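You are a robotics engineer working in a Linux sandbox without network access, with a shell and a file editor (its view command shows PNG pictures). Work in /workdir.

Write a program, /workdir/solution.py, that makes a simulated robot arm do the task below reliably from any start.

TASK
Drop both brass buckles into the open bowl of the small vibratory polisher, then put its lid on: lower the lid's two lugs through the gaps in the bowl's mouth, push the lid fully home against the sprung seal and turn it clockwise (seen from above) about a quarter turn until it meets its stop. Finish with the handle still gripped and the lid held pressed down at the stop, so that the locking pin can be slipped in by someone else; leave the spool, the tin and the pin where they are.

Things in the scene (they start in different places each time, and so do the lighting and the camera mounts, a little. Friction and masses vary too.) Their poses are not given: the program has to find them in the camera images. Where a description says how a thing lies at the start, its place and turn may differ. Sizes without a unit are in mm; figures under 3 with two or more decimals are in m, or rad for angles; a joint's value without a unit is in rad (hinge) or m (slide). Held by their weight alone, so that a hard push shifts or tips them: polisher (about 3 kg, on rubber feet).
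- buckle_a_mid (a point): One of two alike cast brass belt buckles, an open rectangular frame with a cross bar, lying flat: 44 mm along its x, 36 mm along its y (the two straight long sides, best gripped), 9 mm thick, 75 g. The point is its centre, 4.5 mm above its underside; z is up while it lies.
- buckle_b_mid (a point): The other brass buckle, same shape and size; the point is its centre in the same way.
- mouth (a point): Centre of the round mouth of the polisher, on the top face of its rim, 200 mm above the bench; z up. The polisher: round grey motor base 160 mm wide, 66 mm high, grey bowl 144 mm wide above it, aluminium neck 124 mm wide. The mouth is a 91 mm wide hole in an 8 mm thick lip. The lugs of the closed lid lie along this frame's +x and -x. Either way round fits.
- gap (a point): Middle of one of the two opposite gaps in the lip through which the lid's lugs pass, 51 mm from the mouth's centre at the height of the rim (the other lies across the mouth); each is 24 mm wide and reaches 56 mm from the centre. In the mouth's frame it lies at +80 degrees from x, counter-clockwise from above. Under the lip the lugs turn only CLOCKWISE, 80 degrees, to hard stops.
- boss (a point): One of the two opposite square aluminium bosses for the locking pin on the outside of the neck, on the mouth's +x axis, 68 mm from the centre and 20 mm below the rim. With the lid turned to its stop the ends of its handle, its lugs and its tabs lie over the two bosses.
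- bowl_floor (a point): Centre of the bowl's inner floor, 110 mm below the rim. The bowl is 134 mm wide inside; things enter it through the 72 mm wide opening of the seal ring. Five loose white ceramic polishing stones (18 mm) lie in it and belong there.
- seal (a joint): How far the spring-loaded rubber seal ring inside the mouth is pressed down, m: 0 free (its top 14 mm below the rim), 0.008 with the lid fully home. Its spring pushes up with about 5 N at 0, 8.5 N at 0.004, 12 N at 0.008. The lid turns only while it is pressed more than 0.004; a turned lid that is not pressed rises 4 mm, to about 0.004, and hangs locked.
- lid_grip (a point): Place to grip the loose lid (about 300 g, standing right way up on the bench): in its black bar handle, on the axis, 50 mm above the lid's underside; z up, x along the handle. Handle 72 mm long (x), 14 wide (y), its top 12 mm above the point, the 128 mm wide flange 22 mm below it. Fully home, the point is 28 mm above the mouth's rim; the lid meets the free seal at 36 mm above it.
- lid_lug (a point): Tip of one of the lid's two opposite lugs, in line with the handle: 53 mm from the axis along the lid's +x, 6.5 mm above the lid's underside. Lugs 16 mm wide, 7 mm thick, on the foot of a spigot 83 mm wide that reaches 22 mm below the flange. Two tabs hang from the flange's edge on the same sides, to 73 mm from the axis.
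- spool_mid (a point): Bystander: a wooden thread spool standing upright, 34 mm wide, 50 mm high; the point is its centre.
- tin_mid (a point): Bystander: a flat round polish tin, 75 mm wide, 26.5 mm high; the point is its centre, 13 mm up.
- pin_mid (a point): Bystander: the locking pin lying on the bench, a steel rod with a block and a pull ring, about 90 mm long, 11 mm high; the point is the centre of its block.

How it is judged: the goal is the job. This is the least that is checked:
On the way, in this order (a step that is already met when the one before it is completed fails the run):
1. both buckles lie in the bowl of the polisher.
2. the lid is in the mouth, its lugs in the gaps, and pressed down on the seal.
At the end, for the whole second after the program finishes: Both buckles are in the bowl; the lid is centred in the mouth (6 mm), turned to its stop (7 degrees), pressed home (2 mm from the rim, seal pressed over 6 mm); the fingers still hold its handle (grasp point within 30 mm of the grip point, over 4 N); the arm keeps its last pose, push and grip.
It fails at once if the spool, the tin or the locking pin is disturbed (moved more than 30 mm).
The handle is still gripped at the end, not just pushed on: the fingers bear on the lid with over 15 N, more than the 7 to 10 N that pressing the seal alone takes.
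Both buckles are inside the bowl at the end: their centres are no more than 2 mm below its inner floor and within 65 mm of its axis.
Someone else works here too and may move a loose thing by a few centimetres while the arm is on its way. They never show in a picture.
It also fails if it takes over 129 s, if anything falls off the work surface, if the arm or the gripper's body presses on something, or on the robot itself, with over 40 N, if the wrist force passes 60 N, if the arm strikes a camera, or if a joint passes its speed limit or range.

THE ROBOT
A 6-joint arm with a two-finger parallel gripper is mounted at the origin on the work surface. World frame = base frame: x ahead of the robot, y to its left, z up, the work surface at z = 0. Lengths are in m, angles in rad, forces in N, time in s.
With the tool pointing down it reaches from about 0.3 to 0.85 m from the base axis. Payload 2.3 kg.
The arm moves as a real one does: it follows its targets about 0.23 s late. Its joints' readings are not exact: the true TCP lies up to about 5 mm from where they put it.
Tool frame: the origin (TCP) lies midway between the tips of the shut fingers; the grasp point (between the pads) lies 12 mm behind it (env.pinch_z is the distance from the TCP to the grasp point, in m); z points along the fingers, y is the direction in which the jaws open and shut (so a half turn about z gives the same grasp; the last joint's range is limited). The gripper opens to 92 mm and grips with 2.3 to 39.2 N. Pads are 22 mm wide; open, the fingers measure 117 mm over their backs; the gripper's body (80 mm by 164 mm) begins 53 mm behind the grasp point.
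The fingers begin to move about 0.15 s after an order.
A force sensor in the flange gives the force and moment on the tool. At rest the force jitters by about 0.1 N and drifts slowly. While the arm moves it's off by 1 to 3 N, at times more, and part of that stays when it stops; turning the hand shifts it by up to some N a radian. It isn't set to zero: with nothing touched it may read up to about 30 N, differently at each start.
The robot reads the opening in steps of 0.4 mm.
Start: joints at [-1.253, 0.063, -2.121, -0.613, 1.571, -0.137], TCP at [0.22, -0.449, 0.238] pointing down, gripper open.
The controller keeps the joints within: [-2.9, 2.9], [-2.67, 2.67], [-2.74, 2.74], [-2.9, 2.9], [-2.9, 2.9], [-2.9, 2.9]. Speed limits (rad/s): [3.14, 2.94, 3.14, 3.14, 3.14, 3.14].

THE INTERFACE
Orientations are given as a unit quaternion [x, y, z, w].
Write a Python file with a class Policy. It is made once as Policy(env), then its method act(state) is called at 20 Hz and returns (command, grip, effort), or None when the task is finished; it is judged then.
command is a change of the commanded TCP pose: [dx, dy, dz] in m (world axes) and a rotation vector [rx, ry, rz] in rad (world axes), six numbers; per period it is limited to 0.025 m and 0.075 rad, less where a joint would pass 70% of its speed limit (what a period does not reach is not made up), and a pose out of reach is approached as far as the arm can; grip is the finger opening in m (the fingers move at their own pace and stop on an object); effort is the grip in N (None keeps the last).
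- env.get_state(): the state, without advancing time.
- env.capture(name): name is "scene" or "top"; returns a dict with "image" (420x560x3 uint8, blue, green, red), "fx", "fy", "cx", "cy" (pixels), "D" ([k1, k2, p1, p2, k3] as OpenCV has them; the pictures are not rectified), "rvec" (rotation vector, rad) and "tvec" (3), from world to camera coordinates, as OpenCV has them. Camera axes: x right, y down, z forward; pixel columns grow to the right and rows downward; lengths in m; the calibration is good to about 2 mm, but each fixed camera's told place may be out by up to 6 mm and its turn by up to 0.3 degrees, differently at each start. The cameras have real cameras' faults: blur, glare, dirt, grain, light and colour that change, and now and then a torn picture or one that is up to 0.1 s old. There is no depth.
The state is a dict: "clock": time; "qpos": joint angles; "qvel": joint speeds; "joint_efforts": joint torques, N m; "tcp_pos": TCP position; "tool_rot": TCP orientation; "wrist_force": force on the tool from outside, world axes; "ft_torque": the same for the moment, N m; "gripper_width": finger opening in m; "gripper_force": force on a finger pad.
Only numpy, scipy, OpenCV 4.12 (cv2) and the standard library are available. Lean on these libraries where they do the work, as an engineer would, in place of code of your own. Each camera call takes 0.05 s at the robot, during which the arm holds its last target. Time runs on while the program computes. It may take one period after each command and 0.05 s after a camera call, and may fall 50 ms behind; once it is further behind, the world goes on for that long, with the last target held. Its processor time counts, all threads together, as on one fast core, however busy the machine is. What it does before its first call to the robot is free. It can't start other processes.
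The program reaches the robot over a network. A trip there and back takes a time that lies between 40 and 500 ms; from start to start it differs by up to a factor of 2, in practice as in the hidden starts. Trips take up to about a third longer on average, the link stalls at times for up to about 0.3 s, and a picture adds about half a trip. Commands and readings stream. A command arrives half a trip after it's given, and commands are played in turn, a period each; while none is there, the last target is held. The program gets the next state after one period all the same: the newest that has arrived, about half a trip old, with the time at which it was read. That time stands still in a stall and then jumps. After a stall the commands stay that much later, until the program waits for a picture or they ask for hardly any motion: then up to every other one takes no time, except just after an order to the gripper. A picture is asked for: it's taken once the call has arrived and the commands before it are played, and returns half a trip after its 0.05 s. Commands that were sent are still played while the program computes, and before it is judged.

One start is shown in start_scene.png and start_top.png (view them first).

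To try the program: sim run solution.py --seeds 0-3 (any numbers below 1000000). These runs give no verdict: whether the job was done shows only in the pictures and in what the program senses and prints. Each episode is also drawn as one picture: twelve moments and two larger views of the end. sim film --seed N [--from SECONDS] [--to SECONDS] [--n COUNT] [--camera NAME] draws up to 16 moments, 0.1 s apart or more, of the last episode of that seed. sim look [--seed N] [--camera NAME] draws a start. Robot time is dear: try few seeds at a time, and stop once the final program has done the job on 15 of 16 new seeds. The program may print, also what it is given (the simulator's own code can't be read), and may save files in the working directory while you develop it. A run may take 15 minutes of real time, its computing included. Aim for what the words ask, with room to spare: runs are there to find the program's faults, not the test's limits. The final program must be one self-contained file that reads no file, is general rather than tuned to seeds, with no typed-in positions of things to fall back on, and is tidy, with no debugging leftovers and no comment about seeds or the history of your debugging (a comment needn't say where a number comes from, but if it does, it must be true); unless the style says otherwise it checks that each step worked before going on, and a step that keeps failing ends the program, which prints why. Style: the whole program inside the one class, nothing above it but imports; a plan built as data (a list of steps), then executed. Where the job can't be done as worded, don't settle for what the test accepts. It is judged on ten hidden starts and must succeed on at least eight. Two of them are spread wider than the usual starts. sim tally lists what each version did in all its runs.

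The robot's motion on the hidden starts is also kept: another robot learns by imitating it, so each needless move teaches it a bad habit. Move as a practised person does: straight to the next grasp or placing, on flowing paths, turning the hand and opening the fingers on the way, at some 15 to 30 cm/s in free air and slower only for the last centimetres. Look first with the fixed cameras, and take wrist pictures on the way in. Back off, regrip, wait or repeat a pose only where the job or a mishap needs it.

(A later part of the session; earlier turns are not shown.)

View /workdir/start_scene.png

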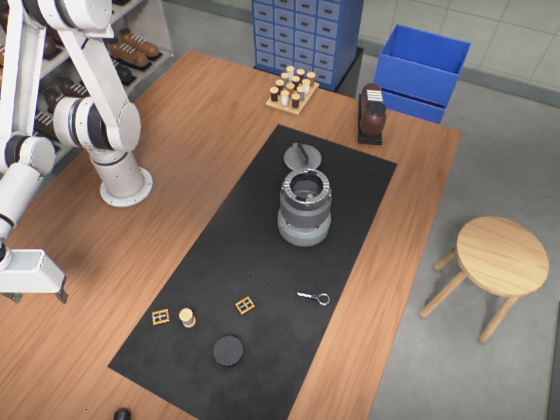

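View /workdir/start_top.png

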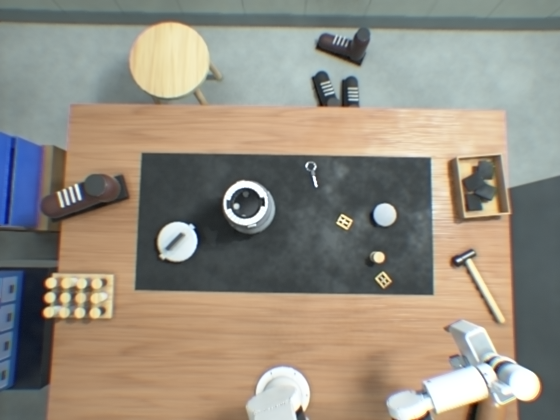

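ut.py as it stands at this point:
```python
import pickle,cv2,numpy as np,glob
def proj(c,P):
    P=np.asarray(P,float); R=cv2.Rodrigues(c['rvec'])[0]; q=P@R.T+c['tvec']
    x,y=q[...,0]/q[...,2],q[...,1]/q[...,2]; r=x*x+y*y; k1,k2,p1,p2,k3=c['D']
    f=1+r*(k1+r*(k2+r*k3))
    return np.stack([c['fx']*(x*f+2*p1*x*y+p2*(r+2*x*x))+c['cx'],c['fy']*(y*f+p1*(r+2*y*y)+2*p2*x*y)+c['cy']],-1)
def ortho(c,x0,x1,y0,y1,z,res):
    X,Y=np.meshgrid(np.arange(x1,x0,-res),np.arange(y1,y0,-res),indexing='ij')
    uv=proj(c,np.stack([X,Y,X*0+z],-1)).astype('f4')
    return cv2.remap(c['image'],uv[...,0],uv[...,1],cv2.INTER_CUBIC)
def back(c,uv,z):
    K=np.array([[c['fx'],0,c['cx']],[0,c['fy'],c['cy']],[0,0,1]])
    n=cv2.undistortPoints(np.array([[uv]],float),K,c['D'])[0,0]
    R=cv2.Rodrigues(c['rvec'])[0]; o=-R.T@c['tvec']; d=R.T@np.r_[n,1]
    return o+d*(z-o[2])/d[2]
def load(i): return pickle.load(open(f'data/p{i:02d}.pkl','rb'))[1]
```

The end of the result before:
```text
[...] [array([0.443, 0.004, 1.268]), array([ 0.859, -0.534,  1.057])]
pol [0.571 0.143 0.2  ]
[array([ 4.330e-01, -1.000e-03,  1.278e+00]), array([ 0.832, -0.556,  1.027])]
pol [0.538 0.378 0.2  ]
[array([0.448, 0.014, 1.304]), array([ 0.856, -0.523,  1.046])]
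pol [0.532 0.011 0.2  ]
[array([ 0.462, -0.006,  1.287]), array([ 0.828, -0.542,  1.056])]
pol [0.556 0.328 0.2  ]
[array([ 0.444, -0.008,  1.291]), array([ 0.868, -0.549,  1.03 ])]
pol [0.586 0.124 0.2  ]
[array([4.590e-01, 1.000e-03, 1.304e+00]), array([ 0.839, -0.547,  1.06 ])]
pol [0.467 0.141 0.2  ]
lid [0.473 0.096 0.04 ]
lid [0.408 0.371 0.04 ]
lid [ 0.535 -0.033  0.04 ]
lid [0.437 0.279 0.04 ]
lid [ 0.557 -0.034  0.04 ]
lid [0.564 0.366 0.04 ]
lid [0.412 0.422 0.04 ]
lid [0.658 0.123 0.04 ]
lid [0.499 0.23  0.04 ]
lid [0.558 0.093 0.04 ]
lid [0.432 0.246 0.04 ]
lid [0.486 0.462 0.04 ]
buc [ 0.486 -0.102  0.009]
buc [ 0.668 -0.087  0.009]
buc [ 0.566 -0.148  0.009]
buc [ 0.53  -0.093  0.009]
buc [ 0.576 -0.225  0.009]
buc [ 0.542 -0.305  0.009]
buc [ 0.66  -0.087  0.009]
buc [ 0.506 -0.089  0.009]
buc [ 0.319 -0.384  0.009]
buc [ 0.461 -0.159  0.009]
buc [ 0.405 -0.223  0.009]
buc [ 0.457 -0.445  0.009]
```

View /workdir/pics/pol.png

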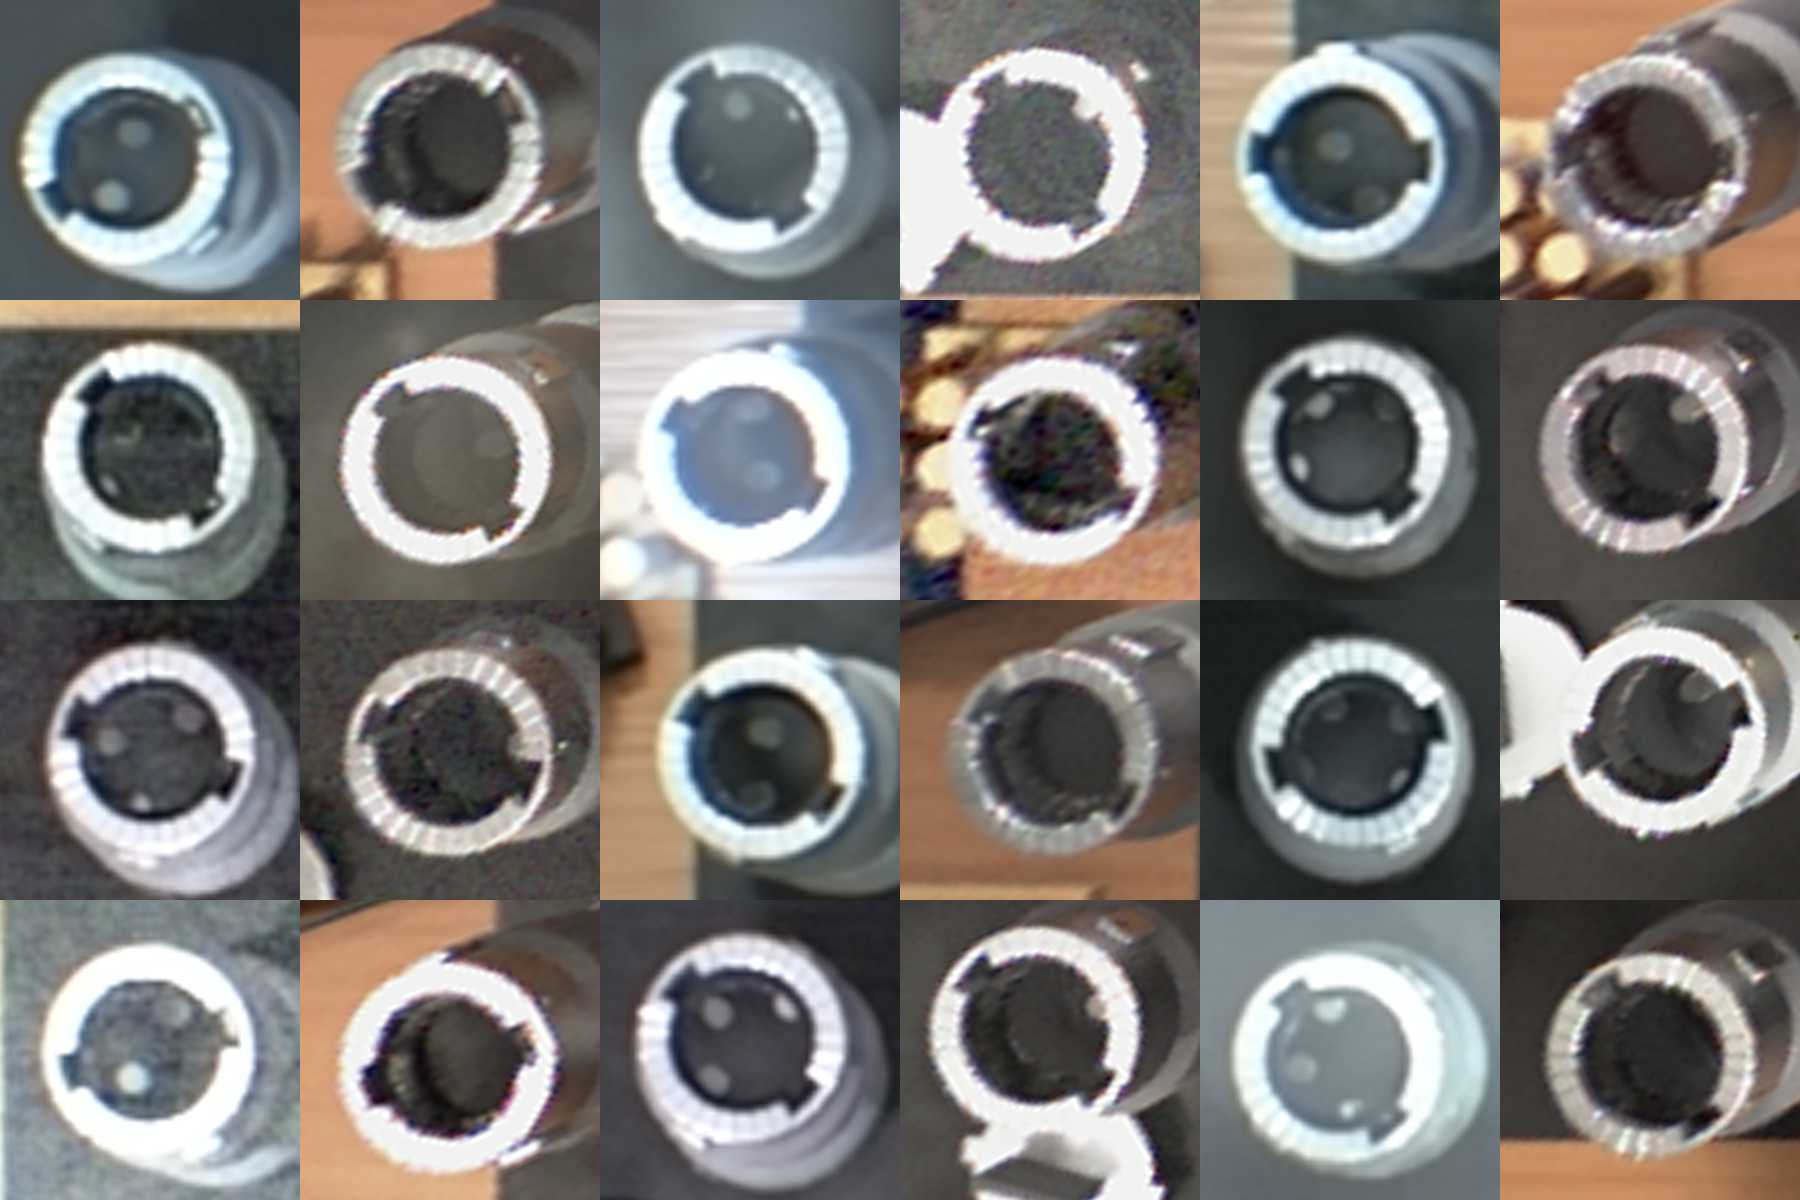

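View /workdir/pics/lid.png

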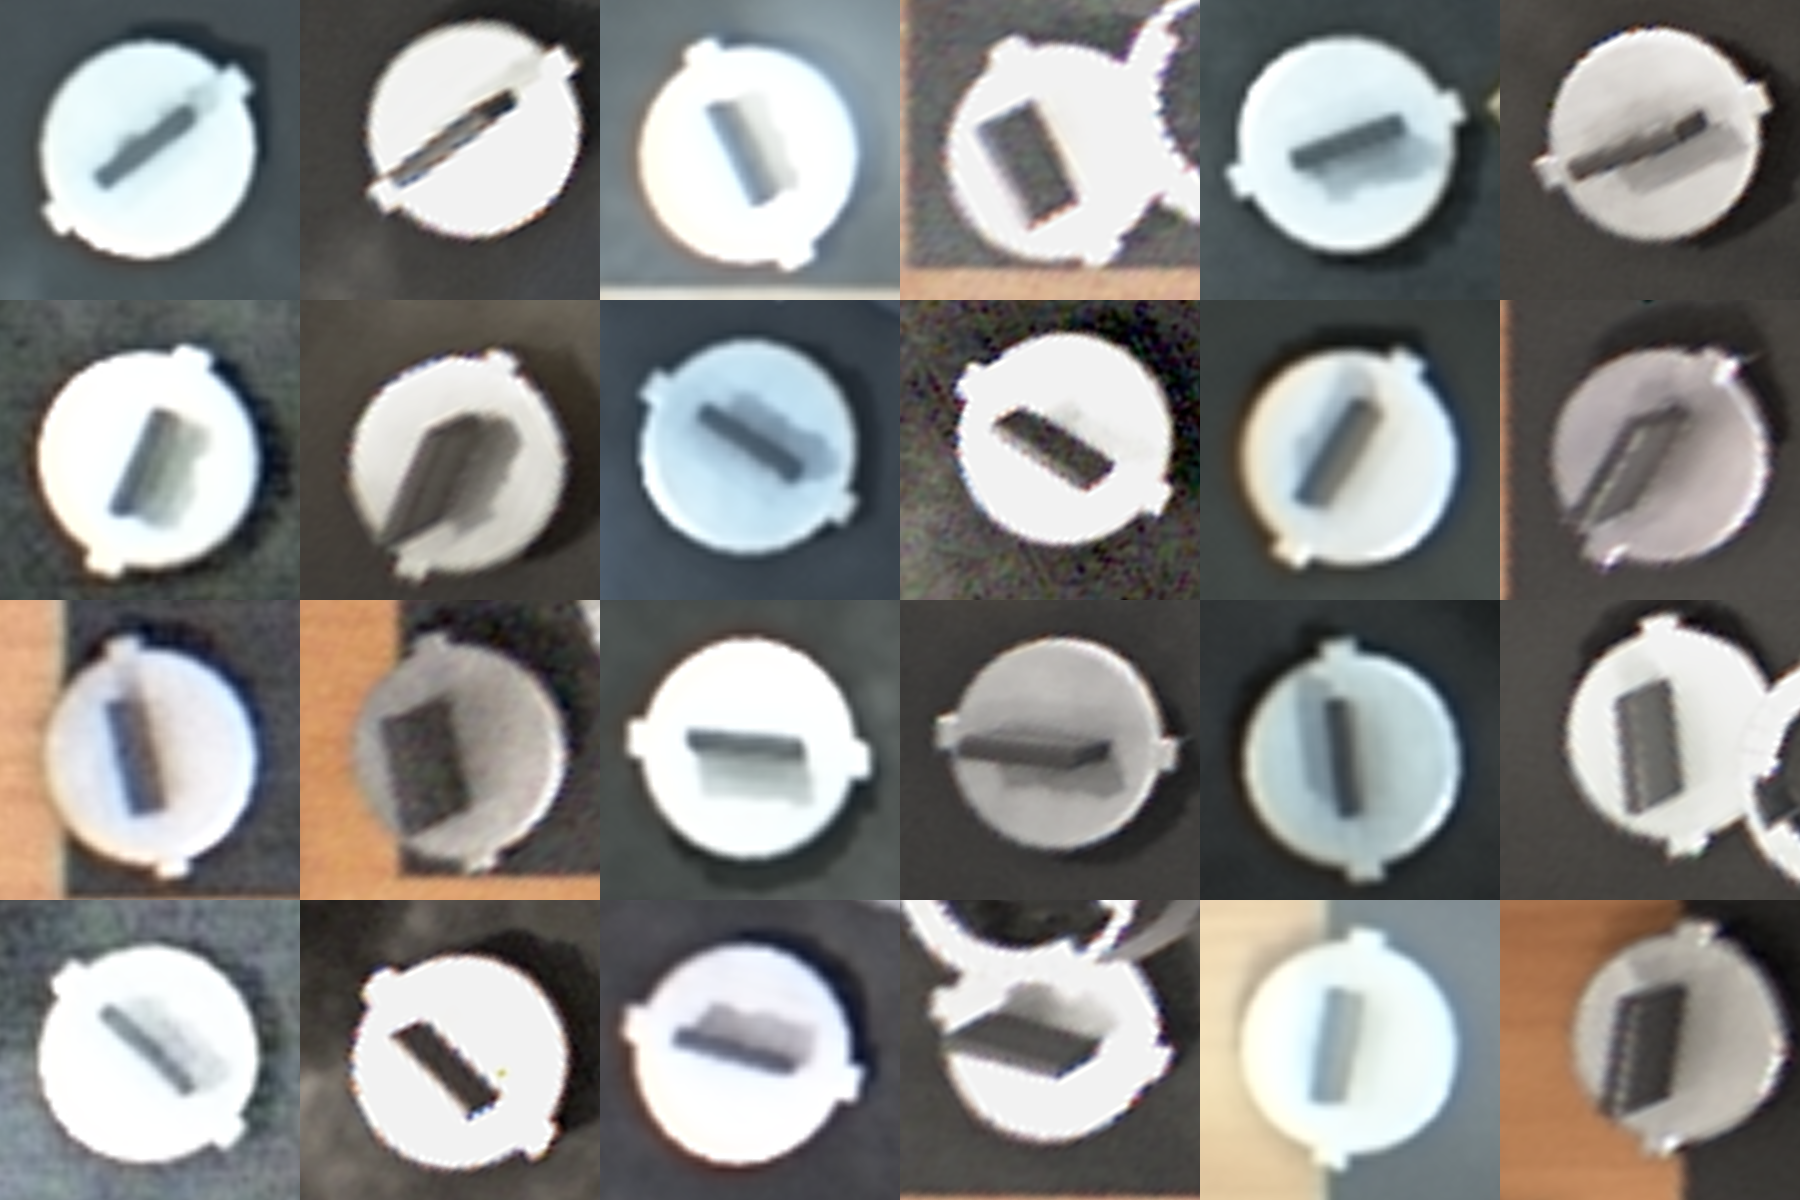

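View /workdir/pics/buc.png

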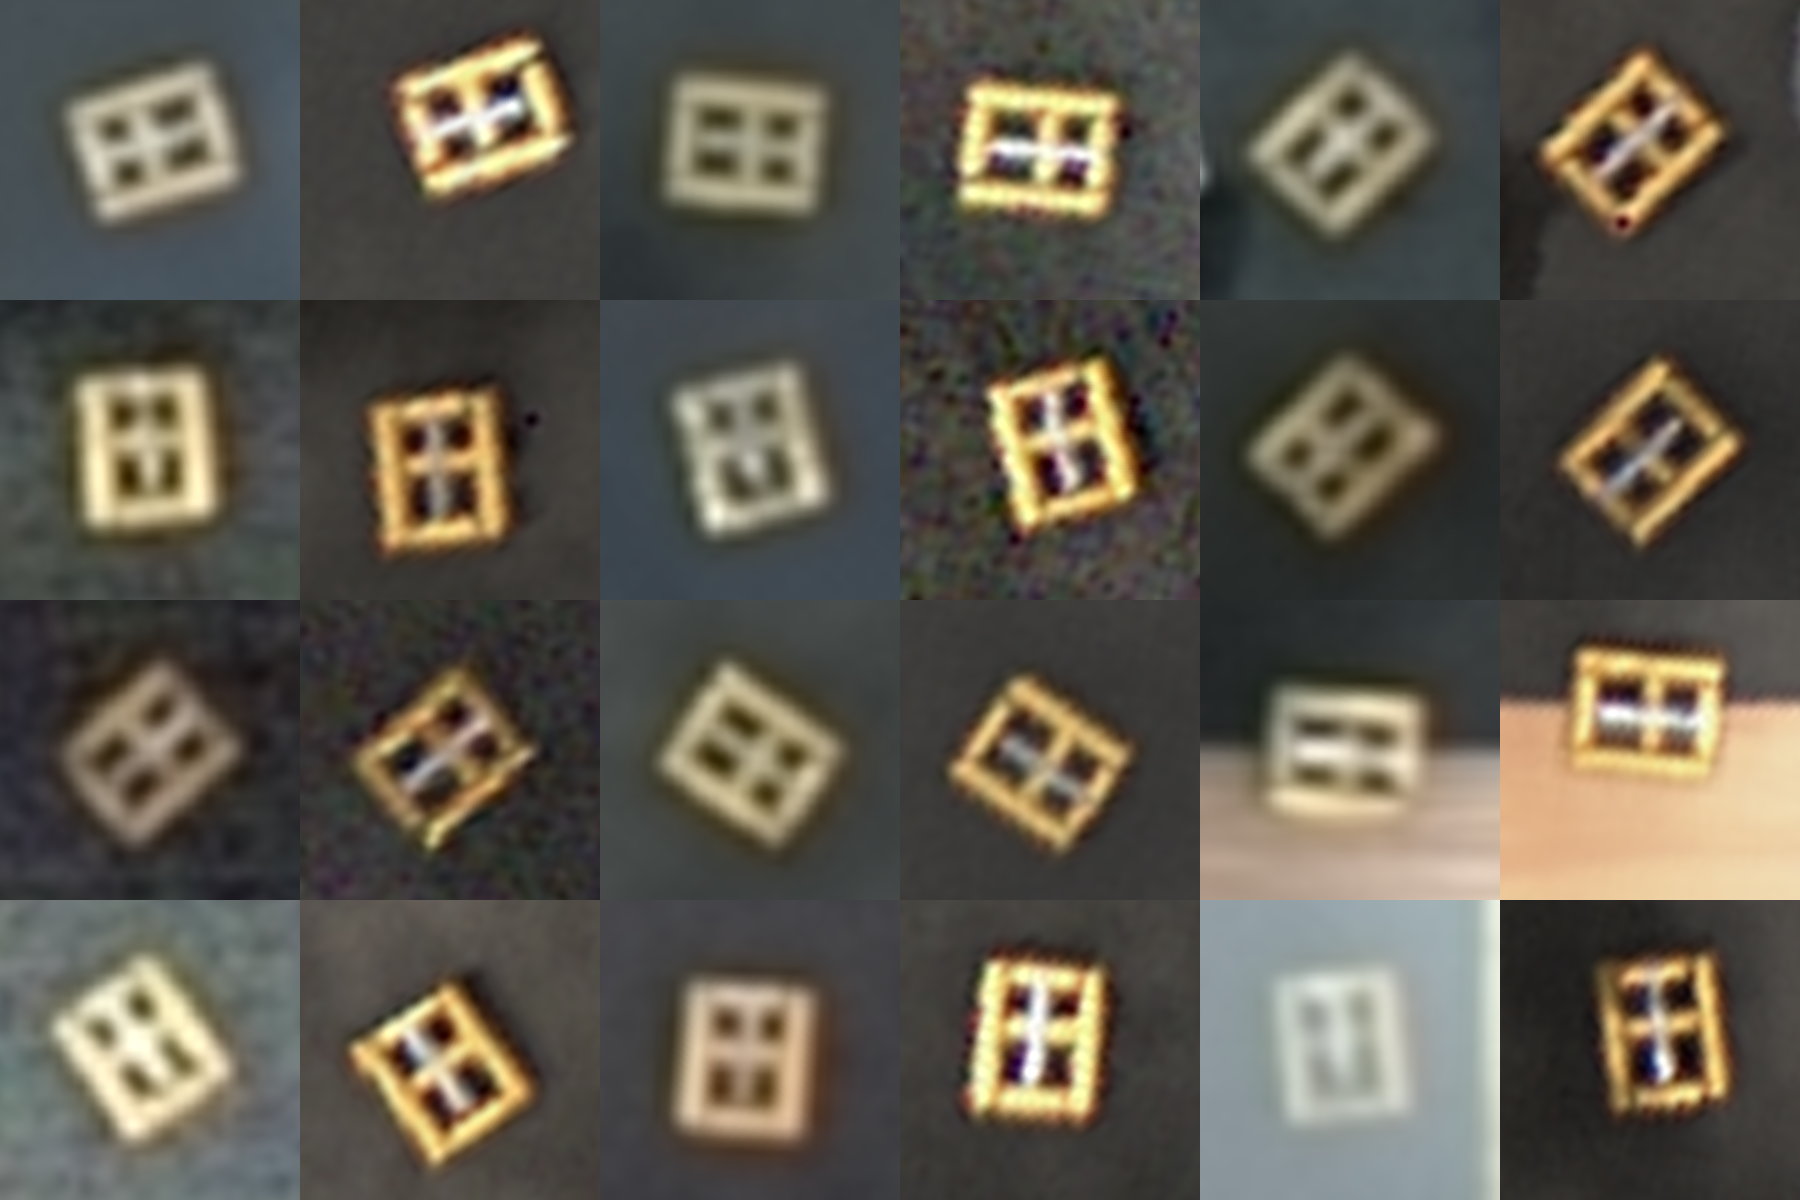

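```bash
cd /workdir; mkdir -p looks; time (for s in $(seq 100 139); do f=$(sim look --seed $s --camera top | awk '{print $2}'); mv $f looks/t$s.png; done); python3 -c "
import cv2,numpy as np
ims=[cv2.imread(f'looks/t{s}.png')[120:330,80:480] for s in range(100,140)]
cv2.imwrite('pics/m.png',np.vstack([np.hstack(ims[i:i+5]) for i in range(0,40,5)]))"
```

View /workdir/pics/m.png

```text

real	4m34.469s
user	0m1.557s
sys	0m1.085s
```

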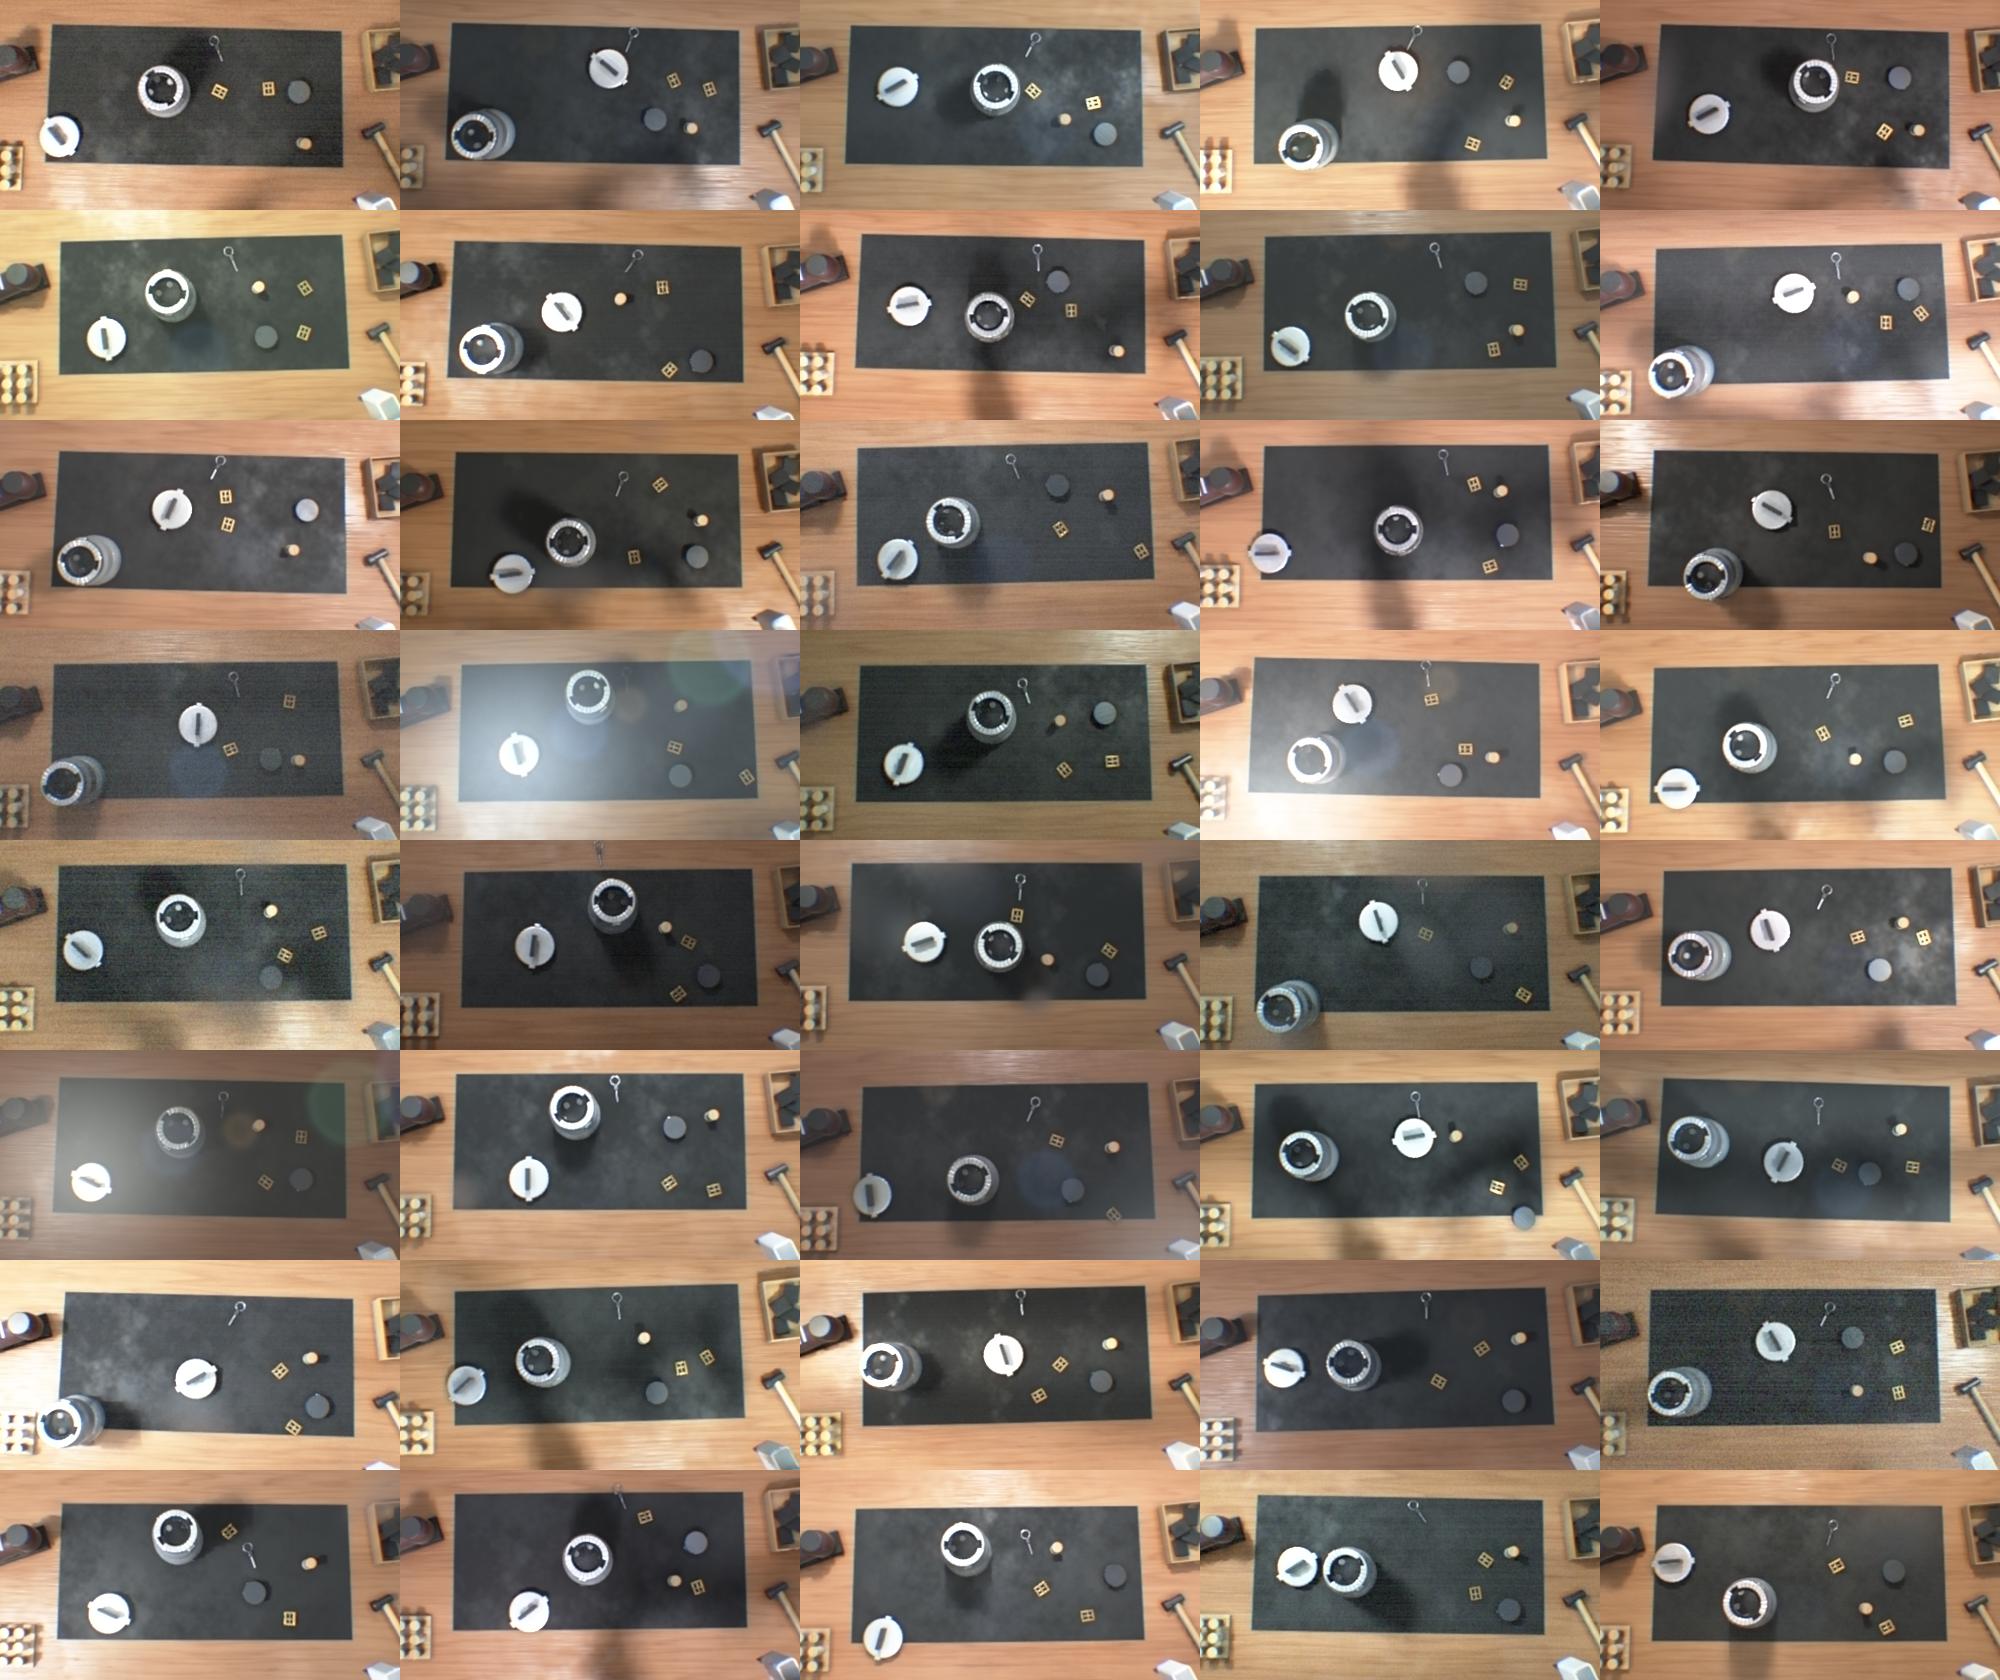

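```bash
cd /workdir; cat > vis.py <<'E'
import cv2
import numpy as np
from scipy.optimize import least_squares
from scipy.spatial.transform import Rotation


class Vis:
    def __init__(self):
        self.models = self.build_models()

    # ------------------------------------------------------------------ outlines

    def build_models(self):
        """Outlines as rows (x, y, nx, ny); each normal points to the darker side."""
        def arc(radius, sign, skip=0.0):
            a = np.linspace(0, 2 * np.pi, 2 * int(np.pi * radius / 0.003), endpoint=False)
            n = np.c_[np.cos(a), np.sin(a)]
            return np.c_[radius * n, sign * n][np.abs(radius * n[:, 1]) >= skip]

        def edge(a, b, normal, count):
            rows = np.c_[np.linspace(a, b, count), np.tile(normal, (count, 1))]
            rows = np.vstack([rows, rows * [1, -1, 1, -1]])
            return np.vstack([rows, -rows])

        mouth = np.vstack([
            arc(0.062, 1, 0.014), arc(0.0455, -1, 0.015),
            edge((0.046, 0.012), (0.053, 0.012), (0, -1), 6),
            edge((0.0555, 0.002), (0.055, 0.008), (-1, 0), 2)])
        lid = np.vstack([
            arc(0.064, 1, 0.014),
            edge((0.066, 0.009), (0.071, 0.009), (0, 1), 5),
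            edge((0.073, 0.001), (0.073, 0.006), (1, 0), 3)])
        buckle = np.vstack([
            edge((0.001, 0.018), (0.019, 0.018), (0, 1), 7),
            edge((0.022, 0.001), (0.022, 0.015), (1, 0), 6),
            edge((0.005, 0.012), (0.014, 0.012), (0, -1), 5),
            edge((0.016, 0.004), (0.016, 0.010), (-1, 0), 3),
            edge((0.006, 0.0025), (0.013, 0.0025), (0, 1), 4),
            edge((0.003, 0.005), (0.003, 0.009), (1, 0), 2)])
        return {"mouth": (mouth, 0.200), "lid": (lid, 0.028), "buckle": (buckle, 0.008),
                "spool": (arc(0.017, 1), 0.050), "tin": (arc(0.0375, 1), 0.0265)}

    @staticmethod
    def placed(outline, pose):
        c, s = np.cos(pose[2]), np.sin(pose[2])
        turn = np.array([[c, s], [-s, c]])
        return outline[:, :2] @ turn + pose[:2], outline[:, 2:] @ turn

    @staticmethod
    def view(shot):
        shot = dict(shot)
        shot["R"] = cv2.Rodrigues(np.asarray(shot["rvec"], float))[0]
        shot["eye"] = -shot["R"].T @ shot["tvec"]
        shot["grey"] = cv2.cvtColor(shot["image"], cv2.COLOR_BGR2GRAY).astype(np.float32)
        return shot

    @staticmethod
    def plan_view(view, centre, half, z, step):
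        """The picture resampled on the level plane z: columns along x, rows along y."""
        size = (2 * np.ceil(np.asarray(half) / step) + 1).astype(int)
        origin = np.asarray(centre[:2]) - step * (size - 1) / 2
        R = view["R"]
        rays = np.c_[R[:, 0] * step, R[:, 1] * step, R @ np.r_[origin, z] + view["tvec"]]
        K = np.array([[view["fx"], 0, view["cx"]], [0, view["fy"], view["cy"]], [0, 0, 1]])
        u, v = cv2.initUndistortRectifyMap(K, view["D"], None, np.linalg.inv(rays),
                                           tuple(size.tolist()), cv2.CV_32FC1)
        return cv2.remap(view["grey"], u, v, cv2.INTER_CUBIC, borderMode=cv2.BORDER_REPLICATE), origin

    def match(self, view, outline, z, centre, half, turns, step):
        """Best agreement (-1..1) of edge directions with the outline, and its turn, on a grid."""
        reach = int(np.ceil(np.hypot(*outline[:, :2].T).max() / step)) + 1
        image, origin = self.plan_view(view, centre, np.asarray(half) + reach * step, z, step)
        image = cv2.GaussianBlur(image, (0, 0), 0.0013 / step)
        fall = -np.dstack([cv2.Sobel(image, -1, 1, 0), cv2.Sobel(image, -1, 0, 1)]) / (8000 * step)
        fall /= np.sqrt((fall ** 2).sum(2, keepdims=True) + 2.0 ** 2)
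        scores = []
        for turn in turns:
            points, normals = self.placed(outline, np.array([0, 0, turn]))
            cells = np.rint(points / step).astype(int) + reach
            template = np.zeros((2 * reach + 1, 2 * reach + 1, 2), np.float32)
            np.add.at(template, (cells[:, 1], cells[:, 0]), normals / len(points))
            scores.append(cv2.matchTemplate(fall.astype(np.float32), template, cv2.TM_CCORR))
        scores = np.array(scores)
        return scores.max(0), np.asarray(turns)[scores.argmax(0)], origin + reach * step

    def refine(self, view, outline, z, pose):
        """Fit the outline to the nearest edges; returns the pose and which points lie on an edge."""
        step = 0.001
        size = np.hypot(*outline[:, :2].T).max()
        image, origin = self.plan_view(view, pose, [size + 0.015] * 2, z, step)
        image = cv2.GaussianBlur(image, (0, 0), 1.0)
        pose = np.array(pose, float)
        for span in (0.005, 0.0035, 0.0035):
            points, normals = self.placed(outline, pose)
            along = np.arange(-span, span + 1e-6, 0.00025)
            uv = ((points[:, None] + normals[:, None] * along[:, None] - origin) / step).astype(np.float32)
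            fall = -np.gradient(cv2.remap(image, uv[..., 0], uv[..., 1], cv2.INTER_CUBIC), axis=1) * 4
            fall = cv2.GaussianBlur(fall, (0, 1), 2.0)
            peak, strength = fall.argmax(1), fall.max(1)
            weight = np.clip(strength / 8, 0, 1) * (peak > 0) * (peak < len(along) - 1)
            arm = points - pose[:2]
            jacobian = np.c_[normals, arm[:, 0] * normals[:, 1] - arm[:, 1] * normals[:, 0],
                             np.ones(len(arm))]
            stay = np.diag([0.1, 0.1, 0.002, 1.0])
            fit = least_squares(
                lambda d: np.r_[weight * (jacobian @ d - along[peak]), stay @ d], np.zeros(4),
                jac=lambda d: np.vstack([weight[:, None] * jacobian, stay]),
                loss="cauchy", f_scale=0.0006, max_nfev=12)
            pose += fit.x[:3]
        return pose, (weight > 0.2) & (np.abs(jacobian @ fit.x - along[peak]) < 0.0013)

    def locate(self, view, kind, centre, radius):
        outline, z = self.models[kind]
        step = 0.0015 if kind == "buckle" else 0.002
        turns = np.radians(np.arange(0, 180, 6)) if kind in ("mouth", "lid", "buckle") else [0.0]
        score, turn, origin = self.match(view, outline, z, centre, [radius] * 2, turns, step)
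        row, col = np.unravel_index(score.argmax(), score.shape)
        pose = np.r_[origin + step * np.array([col, row]), turn[row, col]]
        pose, good = self.refine(view, outline, z, pose)
        return pose, float(score.max()), good.mean()

    def search(self, views, kind, count, keep_off=()):
        outline, z = self.models[kind]
        step = 0.0025
        turns = np.radians(np.arange(0, 180, 15)) if kind == "buckle" else [0.0]
        maps = []
        for view in views:
            score, _, origin = self.match(view, outline, z, (0.5, 0.0), (0.33, 0.65), turns, step)
            maps.append(score)
        near = cv2.getStructuringElement(cv2.MORPH_ELLIPSE, (15, 15))
        total = np.maximum(maps[0] + cv2.dilate(maps[1], near), maps[1] + cv2.dilate(maps[0], near)) / 2
        found = []
        for place, radius in keep_off:
            cv2.circle(total, np.rint((place[:2] - origin) / step).astype(int).tolist(), int(radius / step), -1, -1)
        for _ in range(count):
            _, best, _, cell = cv2.minMaxLoc(total)
            found.append((origin + step * np.array(cell), best))
            cv2.circle(total, cell, int(0.04 / step), -1, -1)
        return found
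E
cat > tv.py <<'E'
from ut import *
import time,sys
from vis import Vis
cv2.setNumThreads(1)
V=Vis(); np.set_printoptions(precision=1,suppress=True,linewidth=200)
for i in range(12):
    o=load(i); vs=[V.view(c) for n,c in o]; t=time.time(); print('---',i); off=[]
    for k,n in(('mouth',1),('lid',1),('buckle',2),('spool',1),('tin',1)):
        f=V.search(vs[:2],k,n+1,off)
        for p,s in f[:n]:
            r=[V.locate(v,k,p,.02) for v in vs]
            print(k,'%.2f next %.2f'%(s,f[-1][1]),*['%s %.2f %.2f |'%(a*[1e3,1e3,57.3],b,c) for a,b,c in r[:2]],'rep',*[(r[j+2][0]-r[j][0])*[1e3,1e3,57.3] for j in (0,1)])
            off.append((p,{'mouth':.09,'lid':.07}.get(k,.035)))
    print(time.time()-t)
E
python3 tv.py
```

```text
--- 0
mouth 0.77 next 0.23 [521.3 333.6 119.6] 0.98 0.71 | [529.1 325.2 121.1] 0.94 0.64 | rep [0. 0. 0.] [-0.   0.   0.1]
lid 0.74 next 0.31 [473.3  98.5 127.4] 0.98 0.91 | [480.8  89.5 127.3] 0.98 0.92 | rep [-0.  -0.  -0.2] [-0.   0.  -0.1]
buckle 0.92 next 0.35 [ 488.6 -103.1  107.1] 0.94 0.92 | [ 495.8 -110.7  106.7] 0.95 0.89 | rep [ 0.  -0.   0.1] [-0.   0.1  0.1]
buckle 0.86 next 0.35 [ 529.  -278.2   31.6] 0.91 0.88 | [ 536.6 -285.9   30.2] 0.97 0.86 | rep [0.1 0.1 0.1] [-0.  -0.   0.1]
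spool 0.98 next 0.93 [ 614.8 -151.1    0. ] 0.97 0.79 | [ 622.9 -158.9    0. ] 0.99 1.00 | rep [ 0.1 -0.  -0. ] [ 0. -0.  0.]
tin 0.97 next 0.44 [ 436.  -313.9   -0. ] 0.96 0.99 | [ 444.  -321.9   -0. ] 0.98 1.00 | rep [0. 0. 0.] [0. 0. 0.]
9.549400329589844
--- 1
mouth 0.71 next 0.26 [507.5 122.8  35.6] 0.97 0.76 | [503.9 125.6  35.7] 0.86 0.64 | rep [ 0.  -0.  -0.3] [-0.  -0.   0.1]
lid 0.63 next 0.33 [404.9 376.2  25.1] 0.97 0.95 | [402.  379.6  23.1] 0.79 0.55 | rep [ 0.   0.  -0.1] [-0.2 -0.2  1.4]
buckle 0.90 next 0.33 [ 533.7 -416.8  149.5] 0.91 0.90 | [ 533.1 -414.7  150.4] 0.98 0.96 | rep [ 0.1  0.  -0.1] [0.  0.  0.1]
buckle 0.87 next 0.33 [669.6 -85.3  85. ] 0.93 0.93 | [667.8 -82.3  84.6] 0.95 0.91 | rep [ 0.  0. -0.] [ 0.  0. -0.]
spool 0.98 next 0.96 [ 410.3 -187.9   -0. ] 0.98 0.68 | [ 408.3 -186.5   -0. ] 0.99 1.00 | rep [0.2 0.9 0. ] [-0.  -0.1  0. ]
tin 0.94 next 0.48 [ 542.9 -325.7    0. ] 0.95 0.95 | [ 542.  -323.9   -0. ] 0.94 0.94 | rep [-0.  0. -0.] [ 0.1 -0.1  0. ]
8.447403907775879
--- 2
mouth 0.68 next 0.33 [436.3 382.6  86.9] 0.95 0.76 | [436.3 381.   86.2] 0.81 0.50 | rep [-0.2 -0.1  0.3] [-0.8  0.2 -1.3]
lid 0.74 next 0.35 [539.6 -29.8 109.1] 0.98 0.87 | [541.1 -28.8 109.2] 0.97 0.99 | rep [0.  0.3 0.2] [-0. -0.  0.]
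buckle 0.89 next 0.43 [ 567.4 -145.3  134.1] 0.91 0.88 | [ 567.6 -141.9  134.7] 0.93 0.87 | rep [-0.  0.  0.] [-0.1  0.   0.1]
buckle 0.86 next 0.43 [ 636.2 -316.4  119.9] 0.92 0.93 | [ 636.2 -310.9  118.9] 0.97 0.88 | rep [ 0.   0.1 -0.6] [-0. -0.  0.]
spool 0.98 next 0.98 [ 437.1 -311.9    0. ] 0.97 0.91 | [ 438.5 -307.1    0. ] 0.99 1.00 | rep [ 0.2 -0.1 -0. ] [-0.  -0.1 -0. ]
tin 0.91 next 0.48 [ 591.4 -237.6   -0. ] 0.87 0.92 | [ 591.7 -233.3    0. ] 0.96 0.96 | rep [-0.1 -0.   0. ] [ 0.   0.1 -0. ]
6.5721211433410645
--- 3
mouth 0.79 next 0.31 [658.1  74.7  44. ] 0.97 0.80 | [650.5  77.2  43.6] 0.98 0.90 | rep [-0.  -0.1 -1.8] [-0.1 -0.  -0.1]
lid 0.75 next 0.36 [431.7 283.6 156.9] 0.97 0.76 | [423.8 284.7 156.6] 0.96 0.89 | rep [-0.4 -0.4 -0.4] [ 0. -0. -0.]
buckle 0.91 next 0.38 [ 511.9 -319.2  107.7] 0.93 0.94 | [ 505.1 -315.7  107.8] 0.96 0.89 | rep [-0.   0.2  0.4] [0.  0.  0.1]
buckle 0.86 next 0.38 [530.9 -91.8   5.1] 0.91 0.90 | [523.9 -88.6   6. ] 0.95 0.87 | rep [-0.1 -0.  -0.2] [0.  0.  0.1]
spool 0.98 next 0.97 [ 549.8 -187.5   -0. ] 0.98 0.76 | [ 542.4 -184.3    0. ] 0.99 1.00 | rep [ 0.1 -0.1  0. ] [-0.  0.  0.]
tin 0.93 next 0.56 [ 424.8 -384.7   -0. ] 0.93 0.79 | [ 418.3 -381.3   -0. ] 0.94 0.92 | rep [-0.4  0.5  0. ] [ 0.   0.1 -0. ]
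7.227534770965576
--- 4
mouth 0.74 next 0.34 [382.8 450.6  60.1] 0.91 0.66 | [379.2 445.3  62.1] 0.93 0.50 | rep [0.2 0.3 0.1] [ 0.2 -0.2  0. ]
lid 0.75 next 0.33 [560.1 -32.8  57.4] 0.96 0.92 | [560.4 -36.2  57.6] 0.96 0.85 | rep [-0.1  0.  -0.1] [-0.   0.2  1.1]
buckle 0.92 next 0.35 [ 576.4 -225.1   13. ] 0.91 0.86 | [ 578.  -227.5   14. ] 0.95 0.84 | rep [-0.  0. -0.] [-0.1  0.1 -0. ]
buckle 0.92 next 0.35 [ 470.3 -237.7   73.8] 0.92 0.89 | [ 471.3 -240.5   74.1] 0.96 0.94 | rep [ 0.1  0.1 -0.1] [ 0.1  0.  -0.1]
spool 0.99 next 0.74 [ 437.1 -157.2    0. ] 0.99 0.71 | [ 436.7 -162.7    0. ] 0.99 1.00 | rep [-0.4 -0.9 -0. ] [-0.1  0.   0. ]
tin 0.91 next 0.45 [ 676.4 -133.9    0. ] 0.83 0.82 | [ 677.4 -135.7    0. ] 0.98 0.97 | rep [ 0.1 -0.1 -0. ] [0. 0. 0.]
6.701253652572632
--- 5
mouth 0.80 next 0.33 [540.1  62.3  41.6] 0.97 0.65 | [536.9  63.1  40. ] 0.96 0.91 | rep [-0.   0.1  0. ] [-0.   0.  -0.1]
lid 0.73 next 0.32 [560.9 369.8 149.1] 0.97 0.88 | [557.1 371.1 148. ] 0.94 0.84 | rep [ 0.   0.  -0.2] [0.1 0.2 1. ]
buckle 0.90 next 0.37 [ 543.2 -302.3  135.1] 0.90 0.89 | [ 540.4 -304.2  135.4] 0.95 0.97 | rep [ 0.1 -0.  -0.2] [0.  0.  0.1]
buckle 0.89 next 0.37 [ 582.1 -385.6   31.7] 0.89 0.89 | [ 580.1 -387.5   32.4] 0.97 0.92 | rep [ 0.   0.1 -0.1] [-0. -0.  0.]
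spool 0.99 next 0.97 [ 555.  -169.6   -0. ] 0.99 0.85 | [ 552.5 -170.6    0. ] 0.99 1.00 | rep [-0.  0. -0.] [ 0.  0. -0.]
tin 0.93 next 0.60 [ 476.3 -193.8    0. ] 0.94 0.94 | [ 473.1 -195.3    0. ] 0.92 0.94 | rep [-0.1  0.1  0. ] [ 0. -0. -0.]
6.291669607162476
--- 6
mouth 0.78 next 0.28 [572.  142.   67.8] 0.97 0.75 | [570.  143.7  71.4] 0.97 0.92 | rep [0.2 0.  0.1] [ 0.   0.1 -0.1]
lid 0.62 next 0.34 [407.3 425.7  11.9] 0.97 0.76 | [406.1 428.2  11.4] 0.70 0.58 | rep [0.7 1.  0.6] [ 0. -0.  0.]
buckle 0.86 next 0.37 [659.  -85.9 131.6] 0.91 0.89 | [657.3 -83.8 132.1] 0.92 0.82 | rep [ 0.1  0.1 -0.3] [-0.1 -0.  -0.1]
buckle 0.81 next 0.37 [ 396.3 -206.8  114.1] 0.94 0.92 | [ 393.9 -205.7  114.3] 0.95 0.81 | rep [-0.1  0.1 -0.1] [-0.1 -0.1 -0.3]
spool 0.98 next 0.94 [ 604.3 -325.7   -0. ] 0.98 0.94 | [ 603.4 -323.7   -0. ] 0.99 1.00 | rep [-0.   0.1  0. ] [-0.1 -0.   0. ]
tin 0.93 next 0.60 [ 433.4 -287.5    0. ] 0.87 0.87 | [ 431.8 -286.3   -0. ] 0.98 1.00 | rep [-0.   0.1 -0. ] [ 0.1  0.  -0. ]
6.538213491439819
--- 7
mouth 0.75 next 0.34 [536.3 371.6  55.8] 0.97 0.63 | [537.4 376.5  55.3] 0.88 0.61 | rep [-0.1 -0.1  0. ] [-0.   0.1  0.4]
lid 0.72 next 0.33 [661.7 125.2  83.8] 0.97 0.89 | [660.7 127.1  83.9] 0.98 0.93 | rep [ 0.1 -0.1  0.4] [-0.  0.  1.]
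buckle 0.90 next 0.43 [ 437.7 -440.    19.7] 0.92 0.91 | [ 434.2 -434.6   18.1] 0.95 0.89 | rep [ 0.1 -0.  -0. ] [0. 0. 0.]
buckle 0.85 next 0.43 [503.9 -89.2  55.4] 0.93 0.90 | [501.2 -85.4  55.1] 0.95 0.88 | rep [-0.  -0.   0.2] [-0.  -0.1  0. ]
spool 0.98 next 0.97 [ 582.3 -365.3    0. ] 0.98 0.91 | [ 579.  -361.3    0. ] 0.98 0.97 | rep [ 0.1  0.  -0. ] [-0.  0.  0.]
tin 0.90 next 0.50 [ 601.2 -202.9    0. ] 0.86 0.94 | [ 598.7 -199.7    0. ] 0.94 0.96 | rep [-0.1 -0.   0. ] [ 0. -0.  0.]
6.547499179840088
--- 8
mouth 0.70 next 0.28 [535.2   7.5 105. ] 0.97 0.74 | [543.6   4.4 106.2] 0.91 0.55 | rep [ 0.  -0.  -0.1] [-0.  -0.1  0. ]
lid 0.81 next 0.33 [493.8 231.    6.8] 0.97 0.96 | [504.7 225.    5.2] 0.89 0.78 | rep [0.  0.  0.1] [-0.  -0.  -0.1]
buckle 0.91 next 0.40 [ 625.  -153.1   72.5] 0.94 0.91 | [ 633.8 -154.3   71.9] 0.97 0.85 | rep [ 0.  -0.  -0.2] [ 0.  0. -0.]
buckle 0.80 next 0.40 [ 317.7 -382.7   86.3] 0.87 0.85 | [ 329.2 -382.8   84.5] 0.90 0.81 | rep [0.  0.  0.1] [-0.  -0.   0.1]
spool 0.98 next 0.98 [ 417.2 -250.3   -0. ] 0.97 0.82 | [ 427.9 -250.5   -0. ] 0.99 1.00 | rep [0.  0.1 0. ] [ 0. -0.  0.]
tin 0.89 next 0.49 [ 568.1 -368.2    0. ] 0.83 0.86 | [ 577.8 -368.4   -0. ] 0.96 0.94 | rep [-0.1  0.1 -0. ] [0. 0. 0.]
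6.5032923221588135
--- 9
mouth 0.79 next 0.38 [555.5 329.  104.7] 0.93 0.62 | [546.  330.2 107.9] 0.93 0.63 | rep [ 0.2 -0.1 -0.3] [0.2 0.  0.2]
lid 0.69 next 0.34 [556.   94.5  46. ] 0.96 0.83 | [547.3  94.6  48.3] 0.94 0.82 | rep [-0.  -0.2  0. ] [-0.1 -0.   0. ]
buckle 0.91 next 0.37 [ 667.3 -214.9  109.4] 0.92 0.91 | [ 659.4 -214.7  108.9] 0.96 0.94 | rep [-0.2  0.1 -0.3] [-0. -0.  0.]
buckle 0.83 next 0.37 [ 461.6 -156.8   35.4] 0.92 0.85 | [ 454.1 -155.9   36.5] 0.96 0.81 | rep [-0.1 -0.2  0.6] [-0.   0.1  0.2]
spool 0.97 next 0.87 [ 594.8 -326.    -0. ] 0.95 0.79 | [ 587.4 -325.6    0. ] 0.99 0.97 | rep [ 0.3 -0.  -0. ] [ 0.1  0.  -0. ]
tin 0.92 next 0.47 [ 471.1 -324.8    0. ] 0.96 0.91 | [ 463.5 -324.9    0. ] 0.89 0.94 | rep [-0.6  0.3 -0. ] [-0.  -0.1  0. ]
6.362208366394043
--- 10
mouth 0.74 next 0.28 [592.6 129.8  46.4] 0.96 0.78 | [597.7 133.5  46.1] 0.92 0.85 | rep [-0.1  0.   0. ] [-0.   0.   0.1]
lid 0.68 next 0.31 [430.2 253.   74.3] 0.95 0.86 | [437.7 255.3  74.7] 0.76 0.70 | rep [-0.   0.1 -0.1] [-0.  -0.1 -0.1]
buckle 0.86 next 0.37 [ 402.2 -221.6  175.2] 0.93 0.90 | [ 408.  -218.6  174.4] 0.94 0.86 | rep [ 0.1 -0.  -0.2] [-0.1  0.  -0.1]
buckle 0.81 next 0.37 [ 539.1 -237.8  142.7] 0.92 0.91 | [ 545.4 -235.6  142.3] 0.95 0.88 | rep [ 0.  -0.   0.1] [-0.  -0.   0.1]
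spool 0.99 next 0.93 [ 573.6 -148.2   -0. ] 0.98 0.68 | [ 579.9 -146.3    0. ] 0.99 0.94 | rep [ 0.1 -0.1  0. ] [-0.  0. -0.]
tin 0.47 next 0.45 [384.7 518.6  -0. ] 0.51 0.32 | [370.1 504.1  -0. ] 0.44 0.13 | rep [-0.5  0.7  0. ] [-1.1 -0.5 -0. ]
6.439110040664673
--- 11
mouth 0.76 next 0.25 [462.5 148.   38.2] 0.96 0.80 | [463.9 140.9  38.4] 0.95 0.71 | rep [-1.  -0.  -3.1] [-0.1 -0.1  0.4]
lid 0.74 next 0.31 [487.3 467.4 170.4] 0.94 0.92 | [488.6 456.4 168. ] 0.86 0.78 | rep [-0.8 -0.2  1. ] [ 0.   0.1 -0.1]
buckle 0.88 next 0.37 [ 426.7 -284.9   32.9] 0.91 0.85 | [ 429.6 -291.    33.7] 0.96 0.91 | rep [-0.2  0.1  0.4] [-0.  -0.  -0.1]
buckle 0.78 next 0.37 [ 458.  -442.9    6.4] 0.87 0.91 | [ 461.6 -448.5    7.2] 0.93 0.87 | rep [0.2 0.  0.1] [ 0. -0.  0.]
spool 0.98 next 0.98 [290.1 643.6  -0. ] 0.97 0.97 | [285.4 644.1  -0. ] 0.98 0.88 | rep [ 0.3 -0.1  0. ] [ 0.  -0.1 -0. ]
tin 0.88 next 0.54 [ 449.7 -157.4   -0. ] 0.83 0.91 | [ 452.7 -164.5    0. ] 0.93 1.00 | rep [-0.1  0.   0. ] [-0. -0. -0.]
6.36827826499939
```

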